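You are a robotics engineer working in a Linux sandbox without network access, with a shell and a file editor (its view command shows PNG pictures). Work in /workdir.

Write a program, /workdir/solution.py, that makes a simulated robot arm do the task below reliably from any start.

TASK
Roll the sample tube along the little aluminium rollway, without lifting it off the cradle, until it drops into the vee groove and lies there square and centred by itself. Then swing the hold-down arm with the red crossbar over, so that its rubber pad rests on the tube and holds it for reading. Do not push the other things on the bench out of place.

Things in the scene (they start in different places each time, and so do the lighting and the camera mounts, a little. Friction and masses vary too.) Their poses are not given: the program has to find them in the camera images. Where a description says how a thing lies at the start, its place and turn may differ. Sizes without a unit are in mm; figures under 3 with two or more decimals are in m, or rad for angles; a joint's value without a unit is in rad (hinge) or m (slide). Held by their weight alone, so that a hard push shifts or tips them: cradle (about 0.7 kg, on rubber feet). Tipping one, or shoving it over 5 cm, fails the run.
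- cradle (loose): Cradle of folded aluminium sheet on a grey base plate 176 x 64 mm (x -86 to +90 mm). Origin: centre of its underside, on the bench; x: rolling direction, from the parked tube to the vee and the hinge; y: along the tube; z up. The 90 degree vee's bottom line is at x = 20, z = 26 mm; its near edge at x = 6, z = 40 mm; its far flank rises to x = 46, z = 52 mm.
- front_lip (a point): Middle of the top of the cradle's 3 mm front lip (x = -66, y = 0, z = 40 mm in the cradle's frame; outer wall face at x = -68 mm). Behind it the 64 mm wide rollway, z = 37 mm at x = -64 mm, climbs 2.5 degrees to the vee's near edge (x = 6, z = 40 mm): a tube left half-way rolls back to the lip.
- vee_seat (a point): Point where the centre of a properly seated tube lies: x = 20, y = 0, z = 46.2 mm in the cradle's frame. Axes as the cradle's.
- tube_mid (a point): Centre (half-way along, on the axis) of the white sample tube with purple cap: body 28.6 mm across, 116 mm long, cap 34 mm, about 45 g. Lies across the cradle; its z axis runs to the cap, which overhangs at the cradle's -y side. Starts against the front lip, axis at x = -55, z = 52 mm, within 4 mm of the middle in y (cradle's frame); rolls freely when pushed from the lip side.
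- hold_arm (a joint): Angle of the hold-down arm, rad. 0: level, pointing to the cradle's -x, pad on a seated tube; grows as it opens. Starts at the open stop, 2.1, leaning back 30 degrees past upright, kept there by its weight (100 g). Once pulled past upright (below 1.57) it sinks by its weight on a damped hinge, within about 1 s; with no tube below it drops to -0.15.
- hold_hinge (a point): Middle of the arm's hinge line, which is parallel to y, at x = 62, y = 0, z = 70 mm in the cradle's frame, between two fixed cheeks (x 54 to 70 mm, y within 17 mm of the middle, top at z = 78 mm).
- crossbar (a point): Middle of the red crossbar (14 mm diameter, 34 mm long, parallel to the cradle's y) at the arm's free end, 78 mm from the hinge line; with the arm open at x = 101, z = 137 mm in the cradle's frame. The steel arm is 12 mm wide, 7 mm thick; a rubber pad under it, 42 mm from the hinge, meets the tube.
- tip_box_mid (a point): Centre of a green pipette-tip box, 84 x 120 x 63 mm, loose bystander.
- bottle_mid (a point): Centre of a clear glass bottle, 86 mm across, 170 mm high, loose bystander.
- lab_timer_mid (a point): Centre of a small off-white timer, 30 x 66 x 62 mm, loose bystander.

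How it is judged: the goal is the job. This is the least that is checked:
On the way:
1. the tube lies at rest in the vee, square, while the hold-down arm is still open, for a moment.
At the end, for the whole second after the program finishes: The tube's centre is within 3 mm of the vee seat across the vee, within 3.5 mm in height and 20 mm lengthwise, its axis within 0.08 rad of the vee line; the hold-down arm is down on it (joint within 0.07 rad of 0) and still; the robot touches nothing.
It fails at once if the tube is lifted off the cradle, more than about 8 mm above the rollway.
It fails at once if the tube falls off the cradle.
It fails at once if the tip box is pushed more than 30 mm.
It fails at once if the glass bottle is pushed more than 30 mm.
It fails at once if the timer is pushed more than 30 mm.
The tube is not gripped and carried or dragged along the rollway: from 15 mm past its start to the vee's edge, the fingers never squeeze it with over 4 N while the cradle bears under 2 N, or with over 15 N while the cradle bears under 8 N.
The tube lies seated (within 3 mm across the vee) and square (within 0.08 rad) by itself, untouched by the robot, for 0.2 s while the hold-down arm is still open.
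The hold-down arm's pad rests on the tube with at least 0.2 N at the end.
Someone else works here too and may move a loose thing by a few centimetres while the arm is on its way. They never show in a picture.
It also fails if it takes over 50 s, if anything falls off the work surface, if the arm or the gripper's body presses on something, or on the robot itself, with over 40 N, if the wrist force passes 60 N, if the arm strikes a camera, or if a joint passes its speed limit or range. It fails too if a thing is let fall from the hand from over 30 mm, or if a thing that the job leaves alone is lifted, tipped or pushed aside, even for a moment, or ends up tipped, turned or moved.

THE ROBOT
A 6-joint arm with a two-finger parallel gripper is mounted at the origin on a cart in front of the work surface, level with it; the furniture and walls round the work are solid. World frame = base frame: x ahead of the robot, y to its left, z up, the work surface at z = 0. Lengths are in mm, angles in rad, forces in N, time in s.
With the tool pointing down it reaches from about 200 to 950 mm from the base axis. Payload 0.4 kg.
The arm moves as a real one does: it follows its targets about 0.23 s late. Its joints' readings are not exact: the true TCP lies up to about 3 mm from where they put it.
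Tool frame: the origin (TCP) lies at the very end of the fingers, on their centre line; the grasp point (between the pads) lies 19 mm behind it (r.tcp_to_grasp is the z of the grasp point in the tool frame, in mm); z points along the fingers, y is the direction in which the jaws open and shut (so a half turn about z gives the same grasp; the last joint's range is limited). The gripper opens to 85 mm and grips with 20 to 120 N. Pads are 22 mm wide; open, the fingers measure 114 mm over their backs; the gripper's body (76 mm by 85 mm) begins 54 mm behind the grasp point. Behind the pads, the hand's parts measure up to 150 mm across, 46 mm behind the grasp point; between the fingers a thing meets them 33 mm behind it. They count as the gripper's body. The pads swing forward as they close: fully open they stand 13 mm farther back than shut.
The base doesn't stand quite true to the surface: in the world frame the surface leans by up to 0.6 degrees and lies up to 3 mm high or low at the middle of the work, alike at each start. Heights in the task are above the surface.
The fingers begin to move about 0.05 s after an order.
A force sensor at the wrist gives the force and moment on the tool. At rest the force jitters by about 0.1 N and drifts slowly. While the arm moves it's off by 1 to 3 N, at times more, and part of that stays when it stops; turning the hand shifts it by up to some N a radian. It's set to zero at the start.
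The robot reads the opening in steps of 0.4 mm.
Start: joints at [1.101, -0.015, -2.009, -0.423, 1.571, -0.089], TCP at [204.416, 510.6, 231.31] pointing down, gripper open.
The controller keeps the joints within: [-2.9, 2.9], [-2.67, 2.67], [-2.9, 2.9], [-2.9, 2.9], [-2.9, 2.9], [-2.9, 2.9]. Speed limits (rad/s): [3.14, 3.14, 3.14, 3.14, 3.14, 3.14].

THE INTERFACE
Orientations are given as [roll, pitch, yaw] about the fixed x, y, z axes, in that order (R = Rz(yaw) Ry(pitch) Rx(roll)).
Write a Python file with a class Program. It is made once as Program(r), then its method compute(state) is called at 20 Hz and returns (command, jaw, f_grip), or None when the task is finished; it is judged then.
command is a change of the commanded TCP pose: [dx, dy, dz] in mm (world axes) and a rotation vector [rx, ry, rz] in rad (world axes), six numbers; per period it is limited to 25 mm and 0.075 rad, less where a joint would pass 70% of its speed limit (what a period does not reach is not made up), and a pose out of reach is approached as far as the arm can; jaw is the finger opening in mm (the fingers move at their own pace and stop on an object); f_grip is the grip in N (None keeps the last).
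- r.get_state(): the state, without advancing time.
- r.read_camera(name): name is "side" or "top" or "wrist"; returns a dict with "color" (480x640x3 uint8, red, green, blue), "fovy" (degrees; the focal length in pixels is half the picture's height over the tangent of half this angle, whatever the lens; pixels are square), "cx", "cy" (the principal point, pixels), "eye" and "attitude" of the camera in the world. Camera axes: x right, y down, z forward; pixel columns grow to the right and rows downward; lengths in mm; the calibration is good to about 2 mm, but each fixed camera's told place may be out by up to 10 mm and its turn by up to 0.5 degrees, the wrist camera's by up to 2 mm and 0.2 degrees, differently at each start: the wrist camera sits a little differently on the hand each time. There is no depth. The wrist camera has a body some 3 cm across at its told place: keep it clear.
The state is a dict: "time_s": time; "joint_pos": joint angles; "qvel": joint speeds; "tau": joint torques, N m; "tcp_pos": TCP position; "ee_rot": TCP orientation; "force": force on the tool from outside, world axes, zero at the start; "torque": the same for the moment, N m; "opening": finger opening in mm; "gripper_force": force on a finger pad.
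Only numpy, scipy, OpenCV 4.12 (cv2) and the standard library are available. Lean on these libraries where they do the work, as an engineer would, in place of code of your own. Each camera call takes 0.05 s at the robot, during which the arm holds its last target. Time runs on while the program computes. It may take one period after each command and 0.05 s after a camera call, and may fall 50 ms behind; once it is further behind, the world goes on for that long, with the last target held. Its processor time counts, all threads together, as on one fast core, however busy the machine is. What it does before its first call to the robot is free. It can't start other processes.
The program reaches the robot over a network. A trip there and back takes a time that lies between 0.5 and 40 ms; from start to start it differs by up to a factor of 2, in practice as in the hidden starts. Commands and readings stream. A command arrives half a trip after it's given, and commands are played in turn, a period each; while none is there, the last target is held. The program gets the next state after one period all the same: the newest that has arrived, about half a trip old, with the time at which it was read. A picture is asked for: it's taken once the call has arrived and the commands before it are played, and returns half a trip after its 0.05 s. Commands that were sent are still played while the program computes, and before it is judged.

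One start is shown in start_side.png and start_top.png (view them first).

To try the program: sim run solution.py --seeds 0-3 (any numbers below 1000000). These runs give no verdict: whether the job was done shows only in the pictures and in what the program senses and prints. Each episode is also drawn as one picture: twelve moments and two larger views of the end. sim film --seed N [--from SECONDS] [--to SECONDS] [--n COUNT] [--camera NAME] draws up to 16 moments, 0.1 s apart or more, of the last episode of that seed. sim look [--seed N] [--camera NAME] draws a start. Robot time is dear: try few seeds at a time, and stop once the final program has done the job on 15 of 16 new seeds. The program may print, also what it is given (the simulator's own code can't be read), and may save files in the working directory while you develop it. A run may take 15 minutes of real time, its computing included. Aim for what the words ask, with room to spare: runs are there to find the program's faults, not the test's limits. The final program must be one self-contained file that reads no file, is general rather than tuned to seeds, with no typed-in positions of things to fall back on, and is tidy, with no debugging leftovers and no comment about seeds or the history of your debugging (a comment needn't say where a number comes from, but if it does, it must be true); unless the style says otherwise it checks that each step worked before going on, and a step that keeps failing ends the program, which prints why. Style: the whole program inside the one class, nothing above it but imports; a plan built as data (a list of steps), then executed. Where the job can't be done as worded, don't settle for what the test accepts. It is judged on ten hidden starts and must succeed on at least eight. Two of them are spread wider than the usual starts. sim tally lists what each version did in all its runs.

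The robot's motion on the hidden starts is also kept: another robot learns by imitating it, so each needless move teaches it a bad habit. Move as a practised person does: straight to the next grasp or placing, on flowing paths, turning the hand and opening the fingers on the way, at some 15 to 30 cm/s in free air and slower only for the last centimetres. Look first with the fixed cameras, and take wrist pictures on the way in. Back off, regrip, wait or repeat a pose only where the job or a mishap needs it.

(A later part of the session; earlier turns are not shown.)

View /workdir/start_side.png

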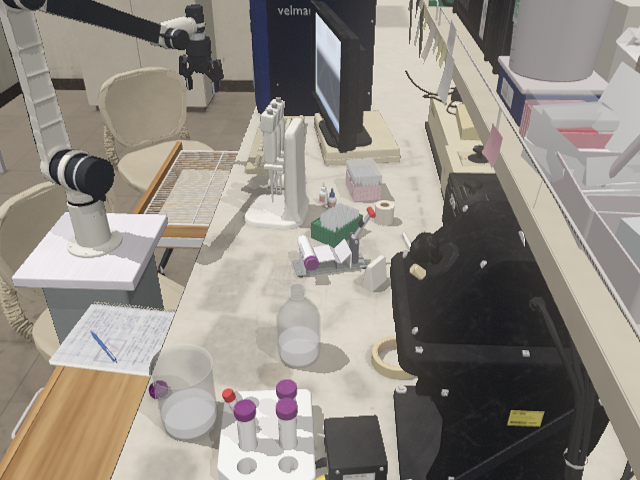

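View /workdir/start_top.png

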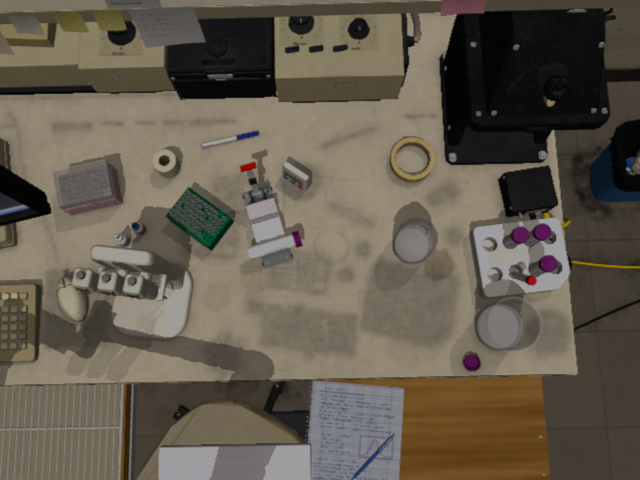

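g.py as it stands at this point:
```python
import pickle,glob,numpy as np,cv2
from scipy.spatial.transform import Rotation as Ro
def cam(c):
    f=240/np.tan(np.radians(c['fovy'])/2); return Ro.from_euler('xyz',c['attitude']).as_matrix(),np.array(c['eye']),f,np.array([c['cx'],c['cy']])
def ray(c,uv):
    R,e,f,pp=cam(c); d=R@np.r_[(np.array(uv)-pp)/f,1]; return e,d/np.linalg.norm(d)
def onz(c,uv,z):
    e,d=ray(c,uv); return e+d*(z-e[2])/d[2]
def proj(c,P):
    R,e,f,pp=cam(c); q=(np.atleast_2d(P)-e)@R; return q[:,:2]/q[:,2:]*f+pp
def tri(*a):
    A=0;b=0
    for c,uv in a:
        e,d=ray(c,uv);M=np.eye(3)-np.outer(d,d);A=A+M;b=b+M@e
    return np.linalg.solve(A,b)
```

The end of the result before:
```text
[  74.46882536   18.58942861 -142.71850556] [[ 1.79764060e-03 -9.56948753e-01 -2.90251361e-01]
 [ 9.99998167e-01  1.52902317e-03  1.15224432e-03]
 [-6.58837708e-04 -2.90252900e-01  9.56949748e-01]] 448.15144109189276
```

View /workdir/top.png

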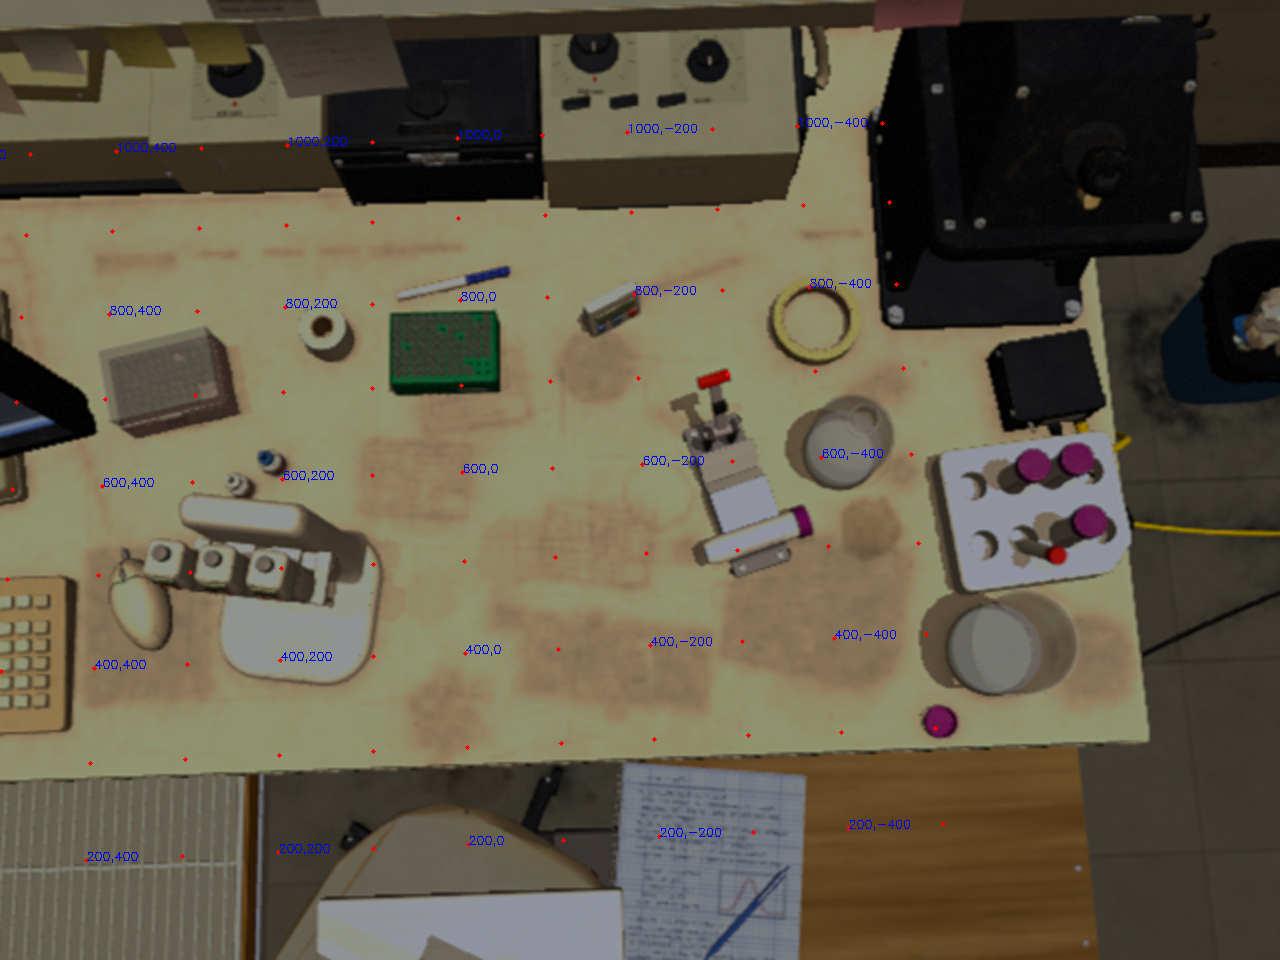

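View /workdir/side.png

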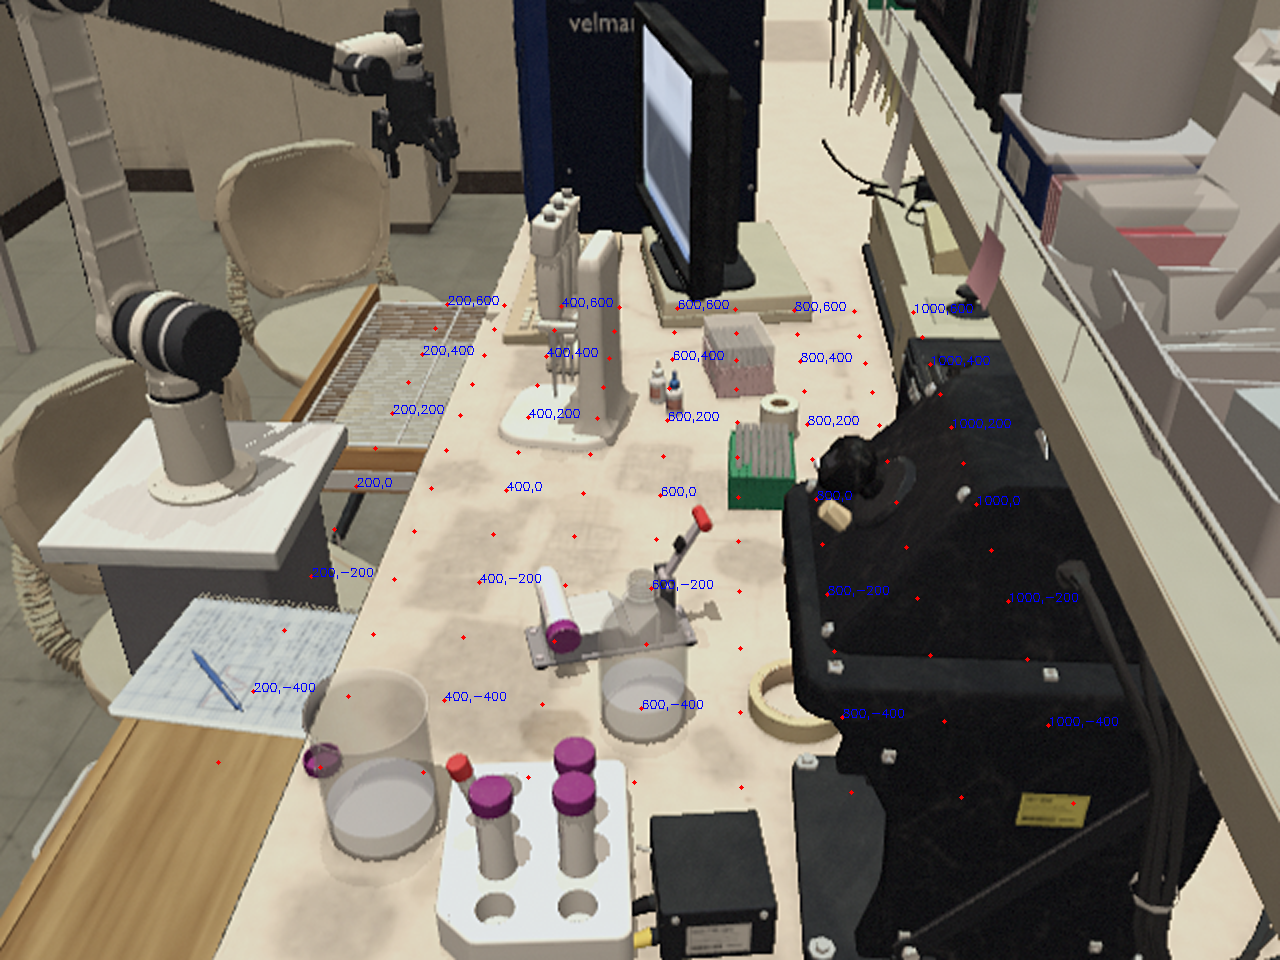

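```bash
cd /workdir; mkdir -p L; time for s in $(seq 10 39); do p=$(sim look --seed $s --camera top | awk '{print $2}'); mv $p L/top_$s.png; done; python3 -c "
import cv2,numpy as np
im=[cv2.imread(f'L/top_{i}.png')[110:390,150:500] for i in range(10,40)]
cv2.imwrite('m.png',np.vstack([np.hstack(im[i:i+6]) for i in range(0,30,6)]))
from g import *
d=pickle.load(open(glob.glob('d/probe*')[0],'rb'))
print(tri((d['top'],(131,282)),(d['side'],(274,106))),tri((d['top'],(80,277)),(d['side'],(284,95))))
print(tri((d['top'],(357,189.5)),(d['side'],(351,259))),tri((d['top'],(402,260.5)),(d['side'],(282,317))))
"; sim tally
```

View /workdir/m.png

```text
[455.35175259 130.84449043 330.49082247] [468.91285642 217.34300817 330.08222777]
[ 655.18276136 -272.49266385  147.19388285] [ 519.95388413 -365.75622141   63.97746386]
version 1, probe.py: 1 runs, on seeds 5; peak wrist force 0 N, highest fall 0 mm, largest shift of a thing to be left alone 0 mm
The program as it stands hasn't run.

real	1m26.168s
user	0m0.981s
sys	0m0.331s
```

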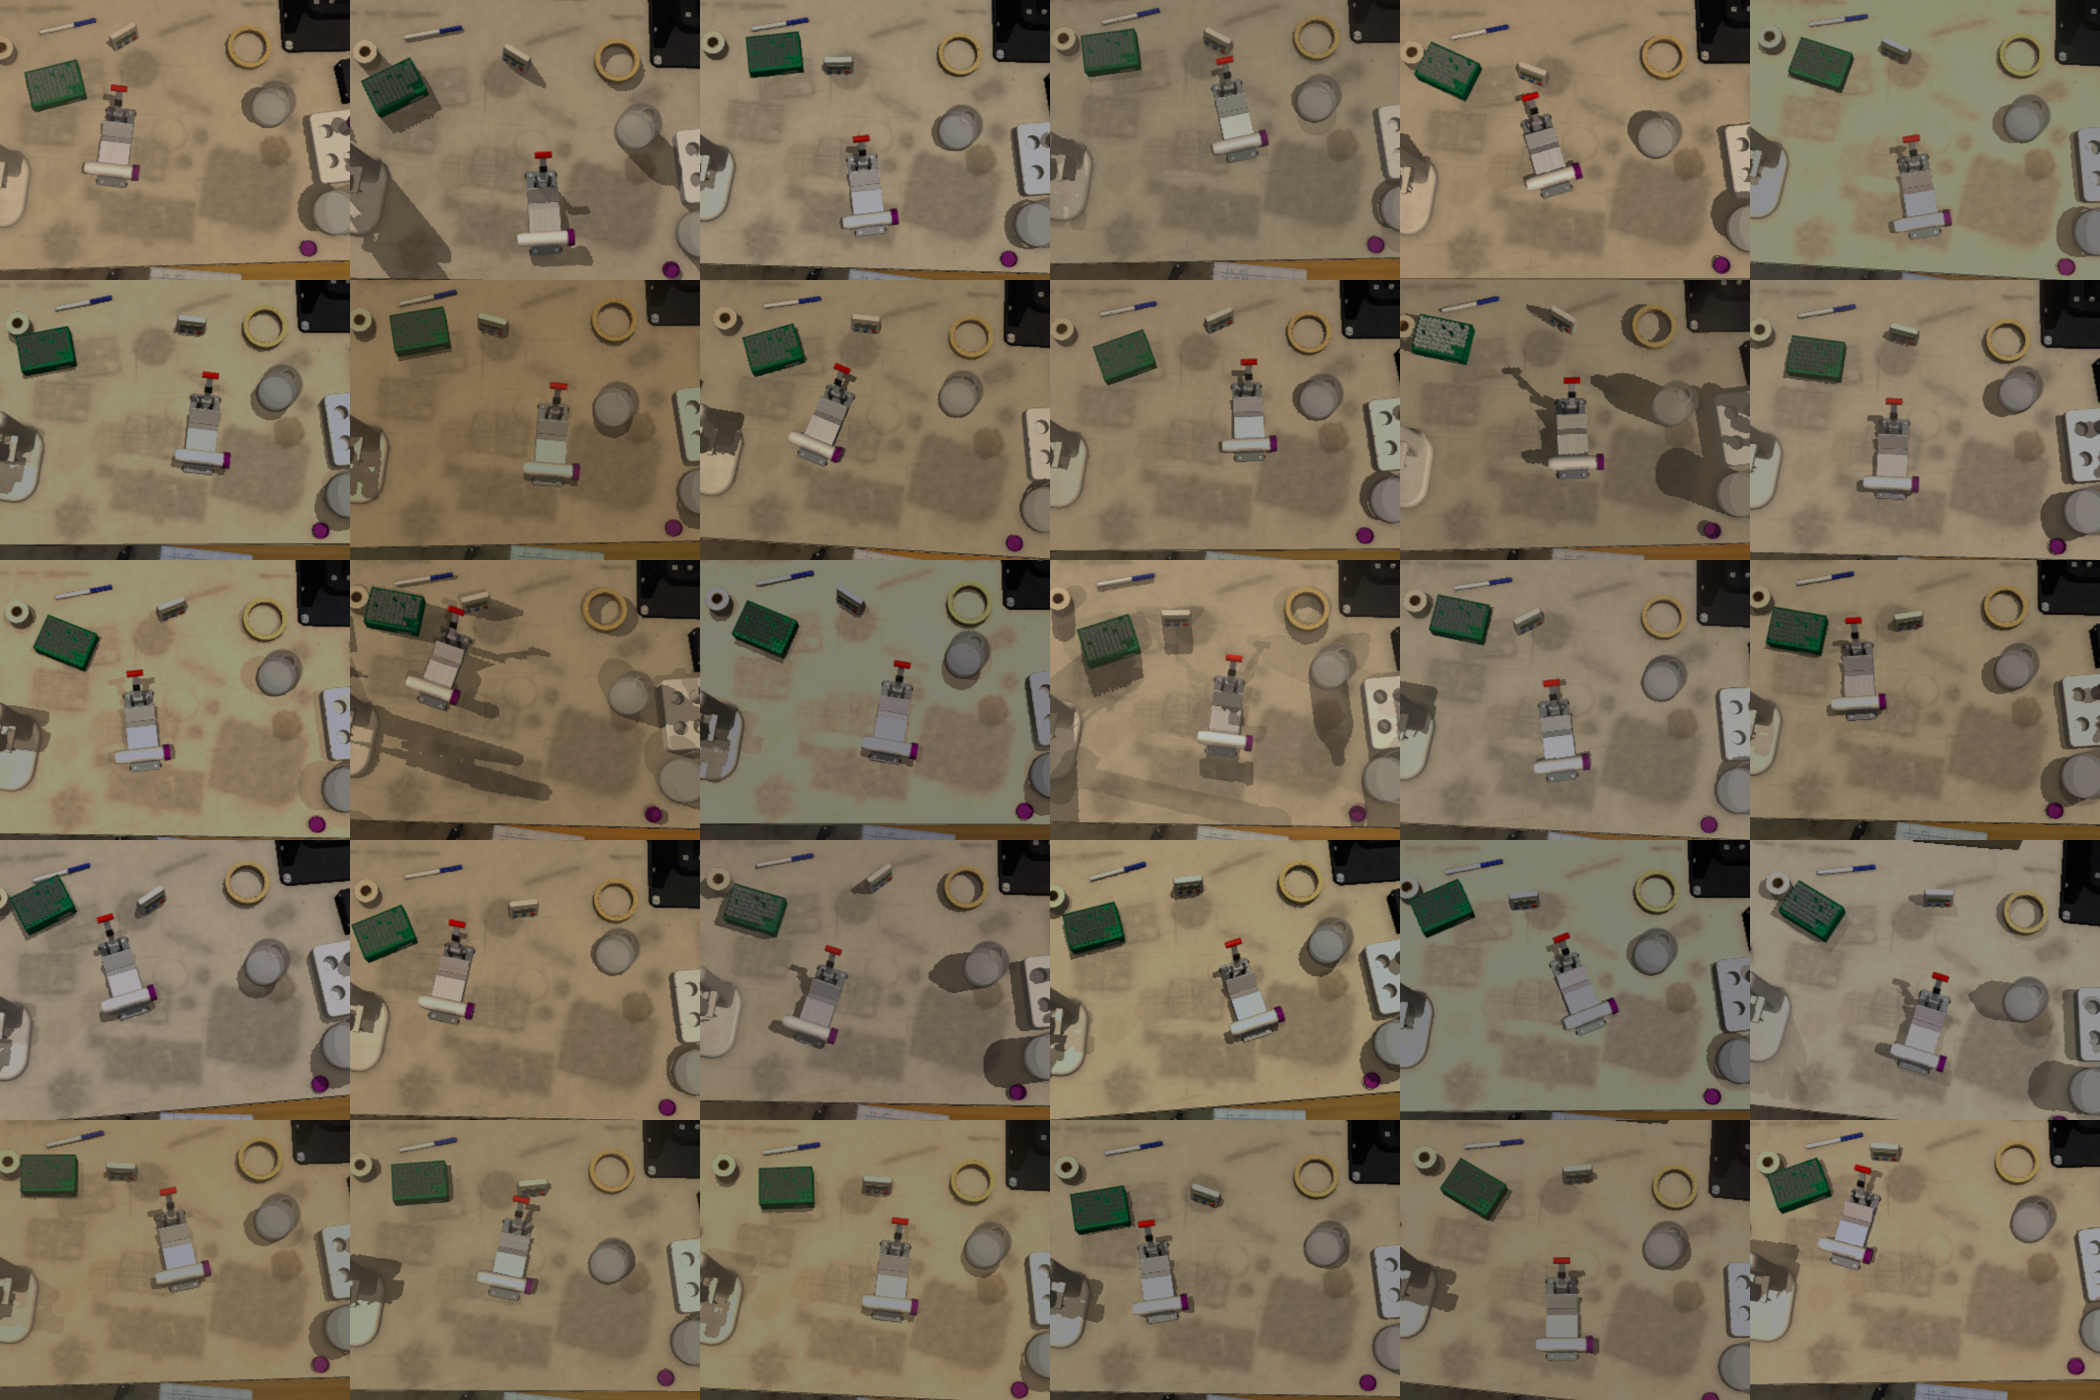

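```bash
cd /workdir; cat > det.py <<'E'
from g import *
def blobs(img,kind):
    hsv=cv2.cvtColor(img,cv2.COLOR_RGB2HSV)
    if kind=='red': m=cv2.inRange(hsv,(0,140,45),(7,255,255))|cv2.inRange(hsv,(173,140,45),(180,255,255))
    else: m=cv2.inRange(hsv,(135,100,25),(171,255,255))
    n,lab,stt,cen=cv2.connectedComponentsWithStats(m)
    return [(cen[i],stt[i,4]) for i in range(1,n) if stt[i,4]>=12]
if __name__=='__main__':
    d=pickle.load(open(glob.glob('d/probe*')[0],'rb'))
    for s in range(10,40):
        c=dict(d['top']);img=cv2.imread(f'L/top_{s}.png')[...,::-1].copy()
        R=blobs(img,'red');P=blobs(img,'p');o=[]
        hsv=cv2.cvtColor(img,cv2.COLOR_RGB2HSV)
        for r,a in R:
            for p,b in P:
                D=np.linalg.norm((onz(c,r,137)-onz(c,p,52))[:2])
                if abs(D-165)<30:o.append((r.round(),a,p.round(),b,round(D),hsv[int(r[1]+.5),int(r[0]+.5)],hsv[int(p[1]+.5),int(p[0]+.5)]))
        print(s,len(R),len(P),*[' '.join(map(str,x))+' |' for x in o])
E
python3 det.py
cat > ex.py <<'E'
import numpy as np, pickle, time, cv2
from scipy.spatial.transform import Rotation as Ro
class Program:
    def __init__(s,r):
        s.r=r; s.g=s.run(); s.log=[]; s.pics=[]
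    def onz(s,c,uv,z):
        f=240/np.tan(np.radians(c['fovy'])/2); R=Ro.from_euler('xyz',c['attitude']).as_matrix()
        d=R@np.r_[(uv-[c['cx'],c['cy']])/f,1]; e=np.array(c['eye']); return e+d*(z-e[2])/d[2]
    def blobs(s,img,kind):
        hsv=cv2.cvtColor(img,cv2.COLOR_RGB2HSV)
        if kind=='red': m=cv2.inRange(hsv,(0,140,45),(7,255,255))|cv2.inRange(hsv,(173,140,45),(180,255,255))
        else: m=cv2.inRange(hsv,(135,100,25),(171,255,255))
        n,lab,stt,cen=cv2.connectedComponentsWithStats(m)
        return [cen[i] for i in range(1,n) if stt[i,4]>=25]
    def pic(s,n='wrist'):
        c=s.r.read_camera(n); s.pics.append((n,c,s.st,s.r.get_state())); return c
    def go(s,pts,yaw,T,every=0):
        from scipy.interpolate import BPoly
        b=BPoly(np.array([s.p]+pts)[:,None,:],[0,1]); R0=s.R; dR=(Ro.from_euler('xyz',[np.pi,0,yaw])*R0.inv()).as_rotvec()
        n=int(T*20)
        for i in range(1,n+1):
            u=i/n;u=u*u*(3-2*u);p=b(u);R=Ro.from_rotvec(dR*u)*R0
            c=np.r_[p-s.p,(R*s.R.inv()).as_rotvec()];s.p,s.R=p,R
            yield c
            if every and i%every==0 and i>n/2: s.pic()
    def wait(s,n):
        for i in range(n): yield np.zeros(6)
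    def run(s):
        s.p=np.array(s.st['tcp_pos']);s.R=Ro.from_euler('xyz',s.st['ee_rot'])
        c=s.pic('top');s.pic('side')
        pr=[(s.onz(c,a,137),s.onz(c,b,52)) for a in s.blobs(c['color'],'red') for b in s.blobs(c['color'],'p')]
        a,b=min(pr,key=lambda x:abs(np.linalg.norm((x[0]-x[1])[:2])-165)+(x[0][1]<-400)*99)
        yaw=np.arctan2(*(a-b)[1::-1])-np.arctan2(53,156);Rc=Ro.from_euler('z',yaw);o=a-Rc.apply([101,0,137]);print(o,yaw)
        W=lambda *q:o+Rc.apply(q)
        yield from s.go([np.array([280,100,250]),W(-150,0,250),W(-90,0,170)],yaw,3.5,5)
        yield from s.wait(14);s.pic()
        yield from s.go([W(-90,0,90)],yaw,1,5)
        yield from s.wait(14);s.pic()
        yield from s.go([W(-90,0,130),W(-10,0,130)],yaw,1)
        yield from s.wait(10);s.pic()
        yield from s.go([W(0,0,190),W(60,0,190)],yaw,1)
        yield from s.wait(10);s.pic();s.pic('side');s.pic('top')
        pickle.dump((s.log,s.pics,o,yaw),open('d/ex.pkl','wb'))
    def compute(s,st):
        s.st=st
        c=next(s.g,None)
        if c is None: return None
        s.log.append((st,s.p.copy(),s.R.as_rotvec()))
        return c,24,20
E
sim run ex.py --seeds 5
```

```text
10 2 5 [269. 198.] 99 [285. 282.] 90 164 [  3 224 158] [161 166 103] | [517. 276.] 74 [458. 358.] 197 190 [  1 233 161] [160 169 104] |
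11 2 5 [343. 265.] 117 [371. 347.] 106 169 [  1 255 135] [156 232  87] |
12 3 5 [311. 248.] 104 [344. 326.] 98 165 [  2 239 161] [155 234  98] | [521. 289.] 75 [459. 369.] 204 191 [  0 240 153] [156 198  99] |
13 2 5 [324. 170.] 110 [364. 247.] 90 169 [  2 217 159] [158 169  92] | [537. 271.] 79 [476. 354.] 208 195 [  1 208 140] [158 170  93] |
14 3 5 [289. 193.] 12 [327. 280.] 98 185 [  3 219 112] [157 242  99] | [280. 206.] 118 [327. 280.] 98 170 [  1 255 182] [157 242  99] |
15 2 5 [311. 248.] 104 [347. 327.] 89 168 [  3 197 146] [159 162 107] |
16 3 5 [360. 205.] 104 [376. 290.] 95 168 [  2 255 157] [156 242  95] | [531. 278.] 79 [471. 360.] 206 192 [  1 244 157] [158 200  98] |
17 2 5 [358. 216.] 115 [376. 301.] 100 169 [  3 226 142] [163 172  86] |
18 3 5 [292. 198.] 103 [286. 284.] 109 165 [  1 255 144] [157 238  92] | [529. 295.] 79 [464. 373.] 209 191 [  1 243 146] [159 193  87] |
19 2 5 [348. 192.] 96 [373. 273.] 94 165 [  2 251 142] [157 212  94] | [525. 283.] 75 [465. 365.] 208 191 [  1 243 150] [158 198  94] |
20 3 5 [322. 210.] 110 [350. 291.] 97 167 [  1 255 140] [157 200  83] | [522. 278.] 71 [462. 360.] 210 191 [  1 202 153] [158 179  81] |
21 2 5 [293. 231.] 98 [315. 314.] 89 165 [  3 208 151] [158 164  95] | [520. 296.] 78 [457. 376.] 208 191 [  0 240 151] [156 195  93] |
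22 3 5 [284. 223.] 101 [317. 302.] 96 164 [  3 247 159] [157 248 105] | [529. 294.] 75 [467. 374.] 207 190 [  1 239 158] [159 202 106] |
23 3 5 [256. 160.] 109 [255. 247.] 110 165 [  0 255 136] [158 231  85] | [285. 157.] 13 [255. 247.] 110 186 [  3 230  72] [158 231  85] | [516. 285.] 81 [453. 364.] 212 190 [  1 246 139] [159 197  83] |
24 2 5 [352. 214.] 105 [364. 301.] 100 169 [  2 249 132] [156 244  91] | [538. 278.] 82 [475. 361.] 214 194 [  1 232 132] [157 205  92] |
25 2 5 [334. 208.] 107 [349. 292.] 85 166 [  3 217 163] [160 160 102] | [520. 283.] 78 [457. 363.] 205 191 [  1 202 155] [161 155 102] |
26 2 5 [301. 233.] 104 [336. 311.] 95 167 [  2 228 161] [156 183  92] | [524. 296.] 70 [459. 374.] 202 192 [  0 207 148] [157 167  93] |
27 3 5 [253. 170.] 107 [282. 251.] 94 164 [  0 255 153] [156 240  85] | [318. 175.] 12 [282. 251.] 94 162 [  3 230  61] [156 240  85] | [517. 281.] 76 [455. 360.] 204 190 [  1 239 143] [157 196  87] |
28 2 5 [255. 188.] 102 [302. 262.] 95 169 [  1 255 161] [154 236  92] |
29 2 5 [256. 193.] 112 [269. 280.] 110 169 [  0 255 171] [157 234  95] | [530. 296.] 80 [467. 377.] 215 192 [  1 242 156] [159 202  92] |
30 2 5 [283. 220.] 100 [282. 306.] 96 165 [  2 225 135] [156 174  82] | [530. 281.] 76 [468. 362.] 207 192 [  0 236 137] [156 201  81] |
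31 2 5 [333. 213.] 106 [380. 284.] 95 167 [  3 242 163] [157 234  96] | [525. 263.] 85 [472. 350.] 205 192 [  1 242 157] [158 204  50] |
32 3 5 [311. 208.] 101 [363. 275.] 91 168 [  1 255 133] [153 246  85] | [524. 284.] 73 [462. 366.] 204 193 [179 226 133] [154 199  87] |
33 2 5 [340. 247.] 99 [341. 334.] 95 168 [  1 255 145] [153 246  90] | [530. 318.] 76 [460. 394.] 215 192 [  0 233 153] [154 201  89] |
34 2 5 [318. 181.] 102 [356. 258.] 84 167 [  4 210 153] [163 150 100] | [531. 271.] 73 [470. 354.] 193 193 [  1 203 151] [163 154 101] |
35 2 5 [321. 189.] 103 [328. 276.] 84 167 [  3 208 153] [161 150 100] | [528. 286.] 74 [466. 367.] 201 193 [  1 210 153] [162 151  93] |
36 2 5 [350. 211.] 99 [364. 297.] 91 168 [  3 221 151] [161 170  96] | [535. 299.] 77 [469. 379.] 215 194 [  1 209 150] [161 174  98] |
37 2 5 [246. 213.] 114 [284. 292.] 100 167 [  3 246 148] [156 238  88] | [530. 292.] 78 [468. 372.] 206 191 [  0 244 145] [158 199  87] |
38 2 5 [311. 250.] 102 [340. 334.] 90 172 [  3 226 139] [158 180  88] |
39 3 5 [262. 159.] 105 [267. 246.] 111 166 [  2 255 160] [156 243 102] | [536. 273.] 75 [476. 356.] 212 192 [  0 241 159] [158 202  97] |
seed 5: ran (11.31 s, 0.09 s of it while the program computed)
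  peaks (forces smoothed over 0.04 s; joint_speed as a share of its limit): {'wrist_N': 1.4, 'joint_speed': 0.46}
  printed:
    [ 561.02780677 -299.70470862    0.        ] 0.27299059307603657
seed 5 drawn, picture: /workdir/pics/film_2_5.png
1 run
```

```bash
cd /workdir; cp d/ex.pkl d/ex5.pkl; python3 -c "
from g import *
np.set_printoptions(precision=2,suppress=True,linewidth=150)
log,pics,o,yaw=pickle.load(open('d/ex.pkl','rb'))
for st,p,R in log[::4]: print(round(st['time_s'],2),p,st['tcp_pos']-p,np.degrees((Ro.from_euler('xyz',st['ee_rot'])*Ro.from_rotvec(R).inv()).as_rotvec()),st['force'],st['opening'])
for n,c,a,b in pics:
  R=Ro.from_euler('xyz',b['ee_rot']).as_matrix();print(n,a['time_s'],b['time_s'],R.T@(c['eye']-b['tcp_pos']))
im=[c['color'][...,::-1] for n,c,a,b in pics if n=='wrist'][-12:]
cv2.imwrite('m.png',np.vstack([np.hstack(im[i:i+3]) for i in range(0,12,3)]))
"
```

View /workdir/m.png

View /workdir/pics/film_2_5.png

```text
0.0 [203.65 507.86 228.75] [-0.14  0.74 -0.04] [-0.    0.    0.03] [0. 0. 0.] 85.248
0.4 [206.9  490.72 229.63] [-3.35 17.76  0.31] [ 0.12 -0.04  0.75] [0.32 0.26 0.15] 67.584
0.6 [214.28 452.88 231.47] [-8.68 45.05  0.66] [ 0.4  -0.06  1.93] [-0.21  0.56 -0.42] 37.632
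0.8 [225.69 397.06 233.93] [-12.87  70.68   0.45] [ 0.48 -0.16  2.99] [ 0.28  1.38 -0.61] 24.192
1.0 [241.05 326.34 236.59] [-17.35  92.77   0.8 ] [ 0.48 -0.19  4.03] [-1.08  1.12  1.41] 24.192
1.2 [260.09 244.33 238.93] [-21.21 110.09   1.85] [ 0.48 -0.23  4.88] [-0.72  1.42  0.52] 24.192
1.4 [282.29 155.27 240.45] [-24.13 121.88   3.15] [ 0.47 -0.31  5.53] [ 0.77 -1.13 -0.18] 24.192
1.6 [306.88  63.87 240.6 ] [-26.15 127.91   4.26] [ 0.42 -0.42  6.02] [ 0.82  1.25 -1.26] 24.192
1.8 [332.83 -24.98 238.95] [-27.63 128.18   5.59] [ 0.31 -0.5   6.3 ] [ 0.24 -1.   -0.63] 24.192
2.0 [ 358.97 -106.63  235.17] [-31.18 120.68   4.99] [ 0.09 -0.1   6.18] [ 0.69 -0.16  0.84] 24.192
2.2 [ 384.11 -177.17  229.15] [-32.37 108.3    8.83] [ 0.01 -0.04  6.16] [-0.13  0.66 -0.24] 24.192
2.46 [ 407.17 -233.85  221.03] [-30.27  80.96  11.7 ] [ 0.05 -0.01  5.45] [-0.85 -1.04  0.93] 24.192
2.73 [ 427.29 -275.5   211.23] [-26.7   56.96  13.5 ] [ 0.06 -0.01  4.8 ] [0.1  0.4  0.34] 24.192
2.98 [ 443.91 -302.65  200.5 ] [-22.59  37.3   14.33] [ 0.04 -0.03  4.19] [ 1.2  -1.05  0.77] 24.192
3.24 [ 456.81 -317.48  189.83] [-17.91  21.05  13.71] [ 0.03 -0.04  3.33] [ 0.56 -0.7   0.78] 24.192
3.44 [ 466.03 -323.4   180.39] [-14.54  12.97  15.41] [ 0.05 -0.25  3.21] [-0.16 -0.59  0.14] 24.192
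3.71 [ 471.78 -324.39  173.45] [-8.26  4.35 12.08] [ 0.08 -0.35  2.12] [ 0.79 -0.14  0.03] 24.192
3.97 [ 474.26 -324.    170.15] [-3.44  1.72  7.55] [ 0.09 -0.38  1.08] [ 0.21 -0.16  0.57] 24.192
4.22 [ 474.36 -323.97  170.  ] [0.02 1.93 3.65] [ 0.1  -0.4   0.24] [ 0.39 -0.42 -0.08] 24.192
4.42 [ 474.36 -323.97  170.  ] [0.76 2.   2.88] [ 0.09 -0.42  0.06] [ 0.77 -0.38  0.32] 24.192
4.62 [ 474.36 -323.97  170.  ] [0.88 2.   2.69] [ 0.09 -0.42  0.01] [ 0.59 -0.19  0.36] 24.192
4.83 [ 474.36 -323.97  169.42] [0.91 1.98 3.22] [ 0.09 -0.42  0.  ] [ 0.45 -0.19  0.33] 24.192
5.09 [ 474.36 -323.97  157.5 ] [ 1.27  1.69 14.8 ] [ 0.05 -0.47  0.  ] [0.49 0.19 0.48] 24.192
5.29 [ 474.36 -323.97  135.98] [ 2.52  0.66 29.9 ] [-0.08 -0.63  0.  ] [ 0.19 -0.1  -0.06] 24.192
5.49 [ 474.36 -323.97  112.54] [ 1.59  1.43 34.05] [ 0.05 -0.48  0.  ] [ 0.49 -0.43 -0.14] 24.192
5.75 [ 474.36 -323.97   94.86] [ 0.97  1.94 23.24] [ 0.13 -0.37  0.  ] [ 0.65  0.45 -0.18] 24.192
5.95 [ 474.36 -323.97   90.  ] [ 1.01  1.9  13.45] [ 0.1 -0.4  0. ] [ 0.16 -0.16  0.26] 24.192
6.21 [ 474.36 -323.97   90.  ] [0.95 1.95 4.45] [ 0.09 -0.41  0.  ] [ 0.27 -0.38 -0.11] 24.192
6.41 [ 474.36 -323.97   90.  ] [1.   1.91 3.15] [ 0.08 -0.43  0.  ] [ 0.47 -0.21  0.02] 24.192
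6.61 [ 474.36 -323.97   90.  ] [0.95 1.95 2.78] [ 0.09 -0.42  0.  ] [ 0.51 -0.15 -0.12] 24.192
6.88 [ 474.64 -323.89   94.71] [ 0.63  1.9  -2.07] [ 0.09 -0.42  0.  ] [ 0.68 -0.18  0.24] 24.192
7.08 [ 480.48 -322.26  109.36] [ -6.06   1.29 -16.24] [ 0.26 -0.21 -0.  ] [ 0.09 -0.52 -0.27] 24.192
7.28 [ 499.81 -316.84  122.77] [-20.91  -3.06 -17.98] [ 0.23 -0.24 -0.01] [ 0.03 -1.26  0.51] 24.192
7.47 [ 529.2  -308.61  129.02] [-34.72  -8.02  -8.97] [ 0.08 -0.43 -0.01] [ 0.49 -0.22 -0.27] 24.192
7.67 [ 550.29 -302.71  130.  ] [-30.43  -7.37   0.17] [-0.   -0.58  0.01] [-0.05 -0.31 -0.17] 24.192
7.88 [ 551.4 -302.4  130. ] [-8.72  0.57  2.21] [ 0.08 -0.48  0.21] [ 0.69 -0.92  0.14] 24.192
8.07 [ 551.4 -302.4  130. ] [-0.89  2.61  2.37] [ 0.16 -0.45  0.12] [ 0.67 -0.07  0.26] 24.192
8.28 [ 551.54 -302.36  130.87] [0.3  2.04 1.62] [ 0.12 -0.42  0.01] [ 0.2   0.12 -0.03] 24.192
8.53 [ 555.58 -301.23  147.29] [ -3.91  -0.1  -14.43] [ 0.12 -0.3  -0.1 ] [ 0.46  0.09 -0.05] 24.192
8.73 [ 568.3  -297.67  170.18] [-14.03  -3.28 -27.51] [ 0.14 -0.17 -0.14] [ 1.11 -0.37 -0.63] 24.192
8.93 [ 590.07 -291.57  185.24] [-24.71  -6.   -21.35] [ 0.07 -0.38 -0.04] [ 0.38 -0.23  0.82] 24.192
9.13 [ 611.96 -285.44  189.78] [-27.95  -6.82  -6.1 ] [-0.06 -0.64  0.01] [0.16 0.43 1.02] 24.192
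9.33 [ 618.81 -283.53  190.  ] [-14.48  -2.32   0.84] [ 0.03 -0.53  0.05] [1.06 0.16 0.75] 24.192
9.53 [ 618.81 -283.53  190.  ] [-1.97  3.48  2.05] [ 0.23 -0.5   0.21] [ 0.39 -0.61 -0.16] 24.192
9.73 [ 618.81 -283.53  190.  ] [0.21 2.38 2.35] [ 0.11 -0.4   0.06] [ 0.7  -0.05  0.24] 24.192
top 0.0 0.0583 [ -597.98   339.68 -1184.6 ]
side 0.0 0.1083 [-1505.39  1092.17  -581.72]
wrist 2.2 2.2583 [  82.83   -1.52 -143.54]
wrist 2.5083 2.575 [  79.1     0.38 -144.43]
wrist 2.825 2.8833 [  75.63    6.98 -144.72]
wrist 3.1333 3.1917 [  73.93   10.92 -145.06]
wrist 3.4417 3.5083 [  72.58   13.79 -145.28]
wrist 3.7583 3.8167 [  73.28   17.03 -144.44]
wrist 4.0667 4.125 [  73.86   18.26 -143.52]
wrist 4.825 4.8917 [  74.48   18.58 -142.71]
wrist 5.6417 5.7 [  74.56   18.63 -148.26]
wrist 5.95 6.0083 [  74.53   18.64 -145.52]
wrist 6.7083 6.775 [  74.48   18.6  -142.74]
wrist 8.275 8.3333 [  74.47   18.4  -142.7 ]
wrist 9.8333 9.8917 [  74.53   18.34 -142.67]
side 9.8333 9.95 [-227.79  982.82 -629.93]
top 9.8333 10.0083 [ -266.88  -198.41 -1227.07]
```

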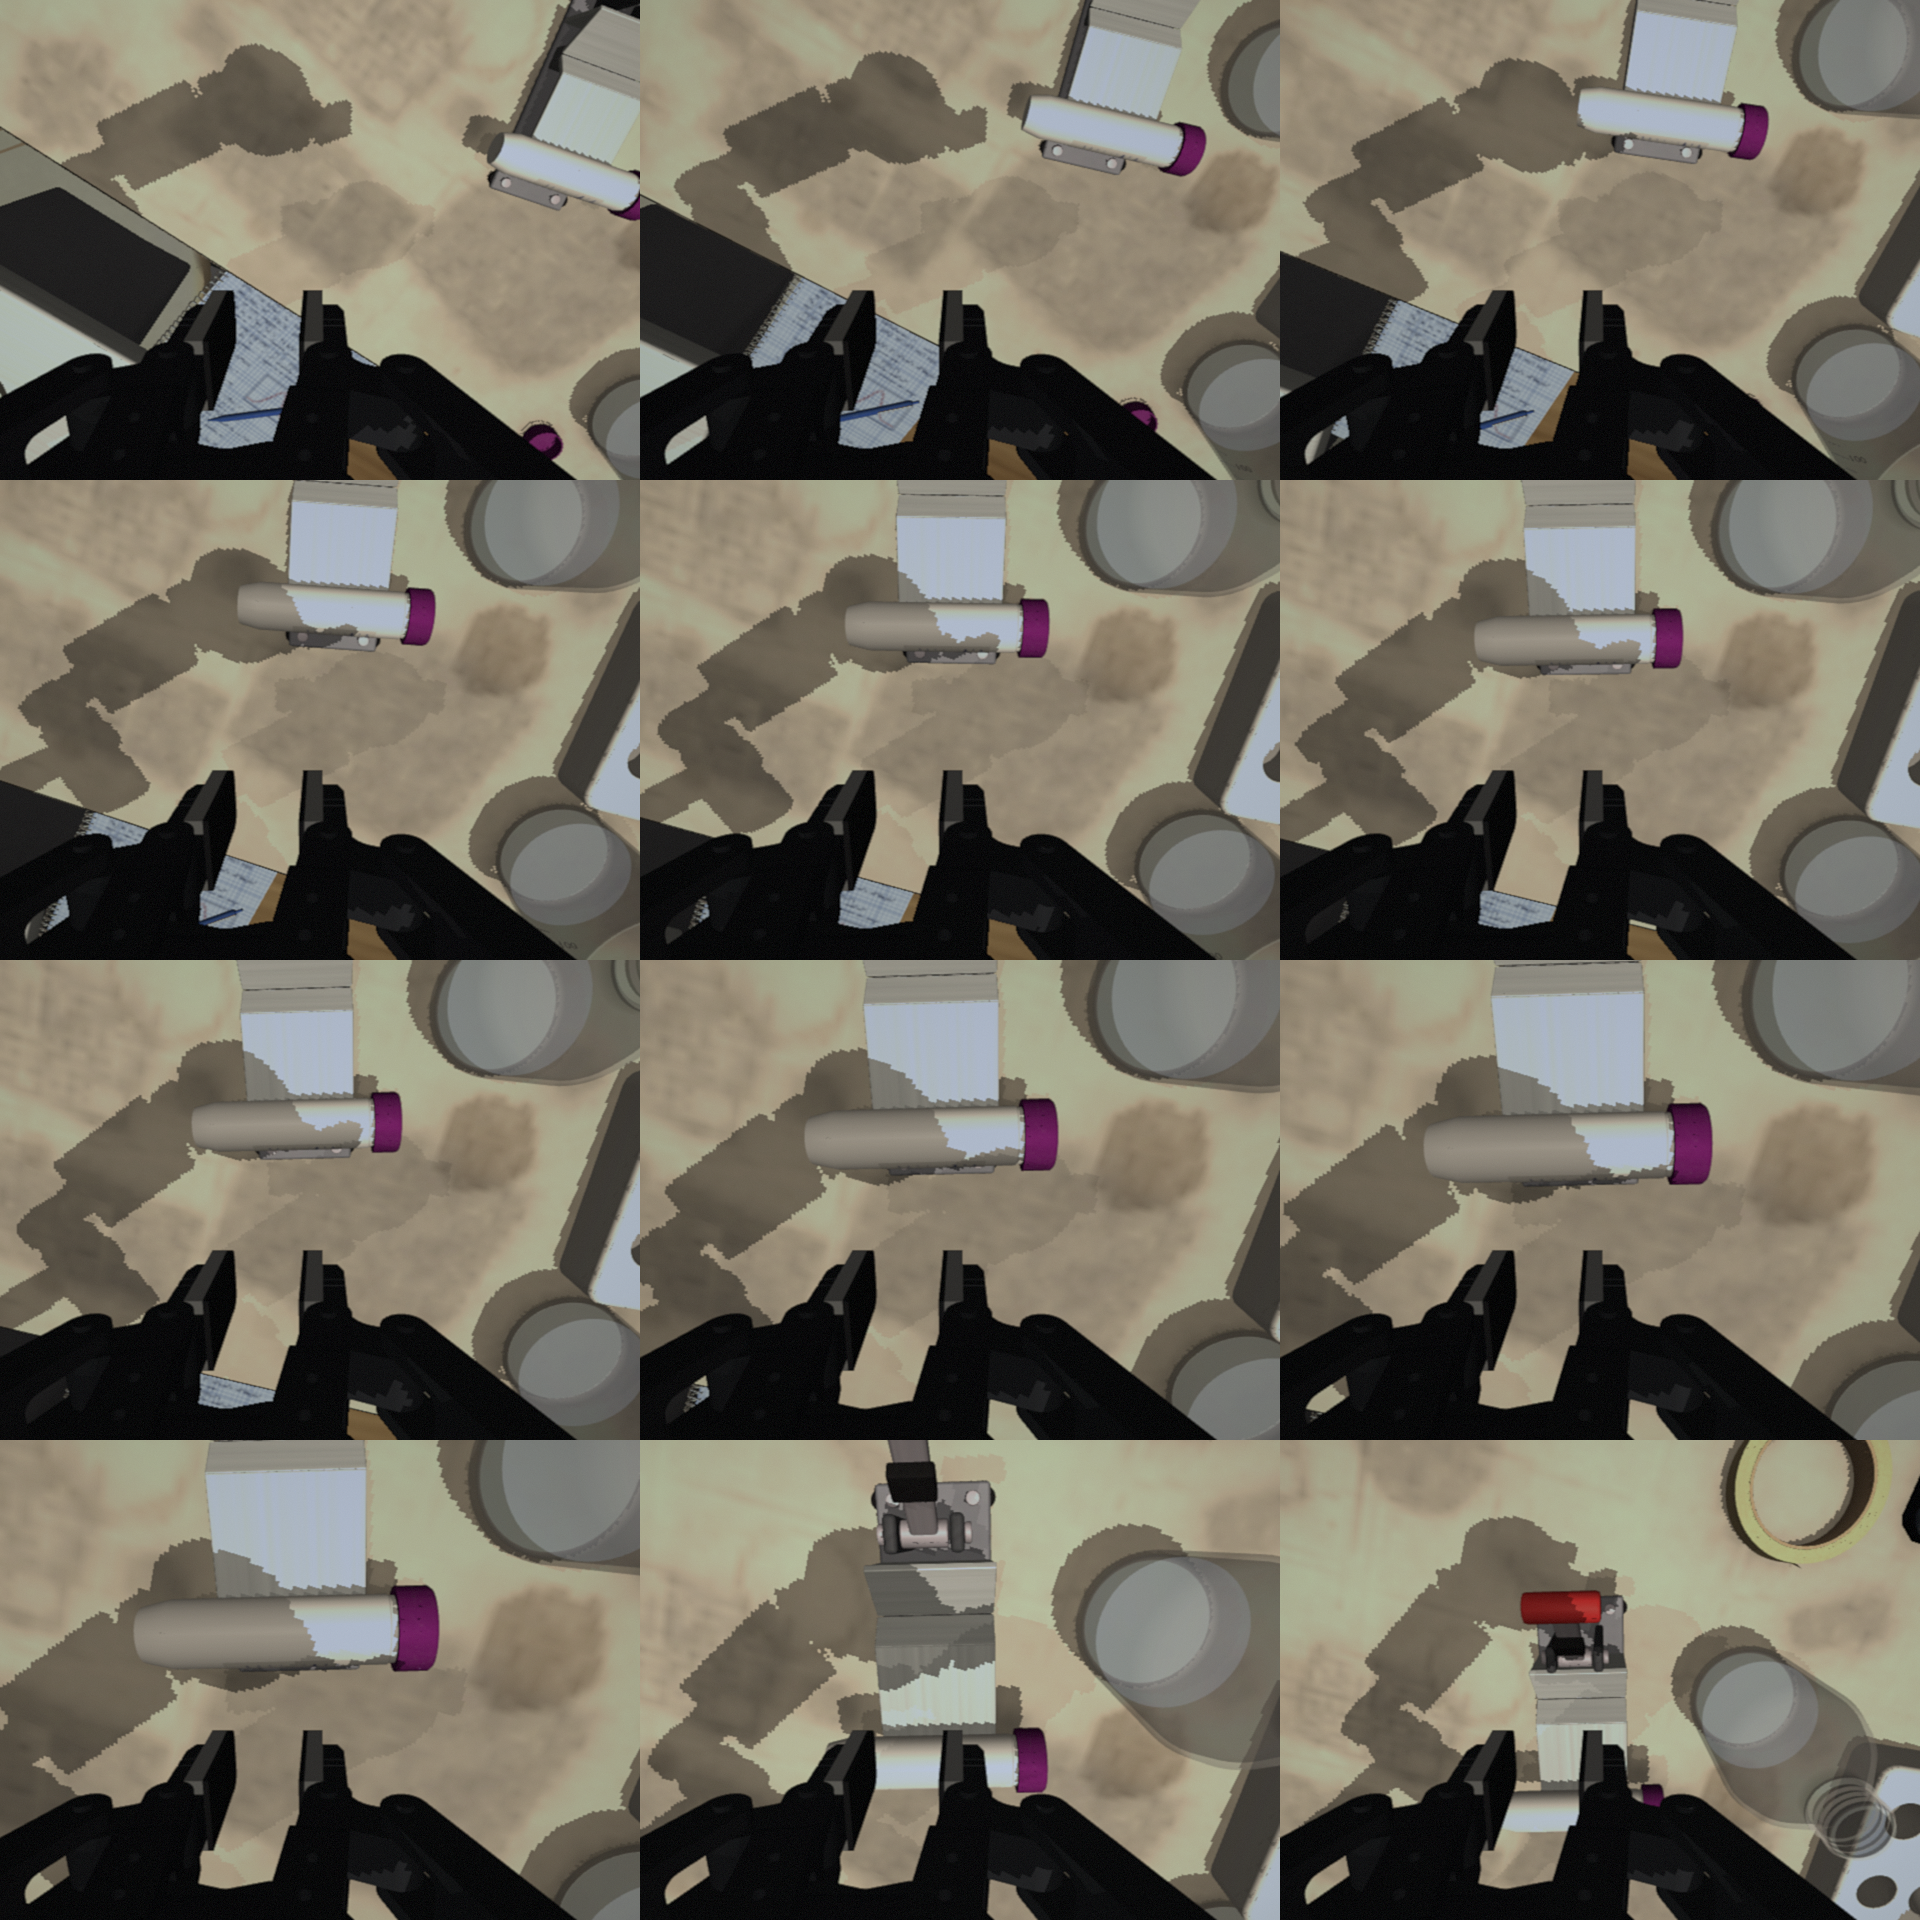

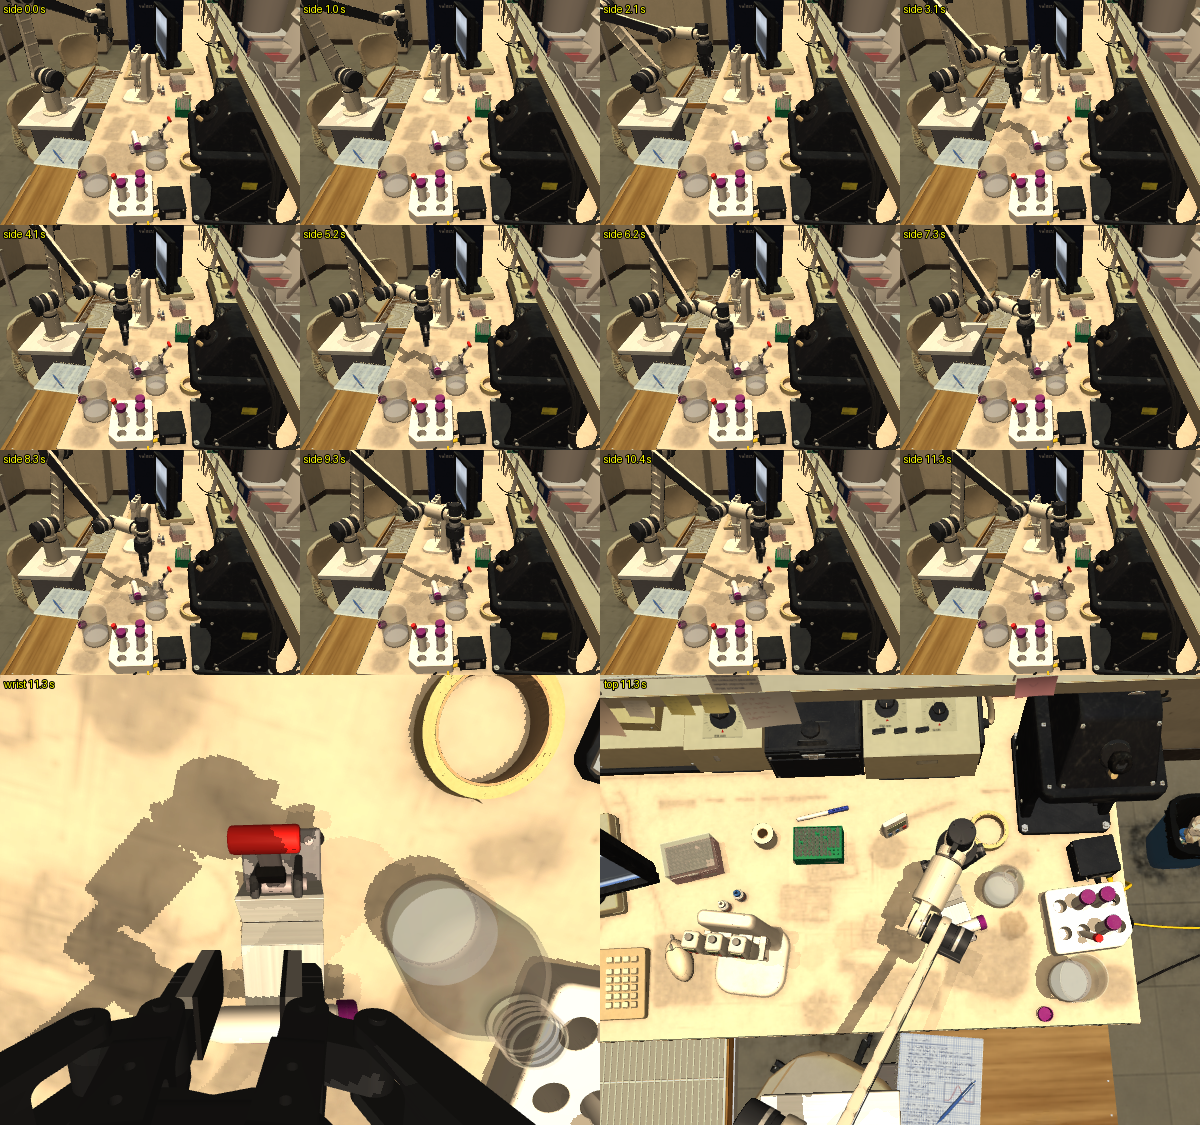

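```bash
cd /workdir; cat > f.py <<'E'
from g import *
from scipy.optimize import least_squares
import time
np.set_printoptions(precision=2,suppress=True,linewidth=150)
log,pics,o,yaw=pickle.load(open('d/ex5.pkl','rb'))
print(pics[0][3]['tcp_pos'],pics[1][3]['tcp_pos'],[l[0]['tcp_pos'] for l in log[:6]],[l[0]['time_s'] for l in log[:6]])
W=[c for n,c,a,b in pics if n=='wrist']
im=W[-3]['color'];a=cv2.resize(im[130:250,340:460,::-1],None,fx=7,fy=7,interpolation=cv2.INTER_NEAREST)
b=cv2.resize(W[-1]['color'][110:230,220:340,::-1],None,fx=7,fy=7,interpolation=cv2.INTER_NEAREST)
cv2.imwrite('m.png',cv2.convertScaleAbs(np.hstack([a,b]),alpha=1.4))
print(im[190,388:445]); print(im[140:150,415])
E
python3 f.py
```

View /workdir/m.png

```text
[203.52 508.6  228.72] [203.52 508.6  228.73] [array([203.51, 508.61, 228.71]), array([203.52, 508.6 , 228.74]), array([203.51, 508.59, 228.8 ]), array([203.5 , 508.57, 229.08]), array([203.54, 508.48, 229.94]), array([203.36, 507.74, 230.8 ])] [0.0, 0.25, 0.3, 0.35, 0.4, 0.45]
[[173 184 201]
 [173 184 201]
 [173 182 192]
 [173 181 184]
 [174 182 190]
 [173 183 199]
 [169 175 187]
 [160 156 153]
 [158 150 137]
 [146 139 126]
 [105  99  92]
 [ 71  42  61]
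 [ 94  20  78]
 [111  30  93]
 [112  32  95]
 [109  34  93]
 [108  31  91]
 [111  34  94]
 [113  33  95]
 [113  34  95]
 [110  31  93]
 [113  33  95]
 [112  32  94]
 [110  31  92]
 [111  32  92]
 [110  31  94]
 [112  32  94]
 [111  35  94]
 [112  34  94]
 [112  34  94]
 [112  34  95]
 [110  29  93]
 [108  30  92]
 [107  31  91]
 [109  28  92]
 [110  31  94]
 [108  28  92]
 [110  30  92]
 [109  30  92]
 [111  31  93]
 [112  34  94]
 [110  31  93]
 [110  32  93]
 [110  31  93]
 [109  30  92]
 [109  31  90]
 [109  32  93]
 [107  31  90]
 [104  27  89]
 [ 98  24  83]
 [108  58  89]
 [139 113 111]
 [167 153 130]
 [171 159 134]
 [171 157 133]
 [170 157 133]
 [169 157 135]]
[[170 164 138]
 [168 158 133]
 [170 159 133]
 [173 162 136]
 [164 152 129]
 [ 89  82  69]
 [ 29  15  24]
 [ 30   0  25]
 [ 41  13  34]
 [ 42   6  37]]
```

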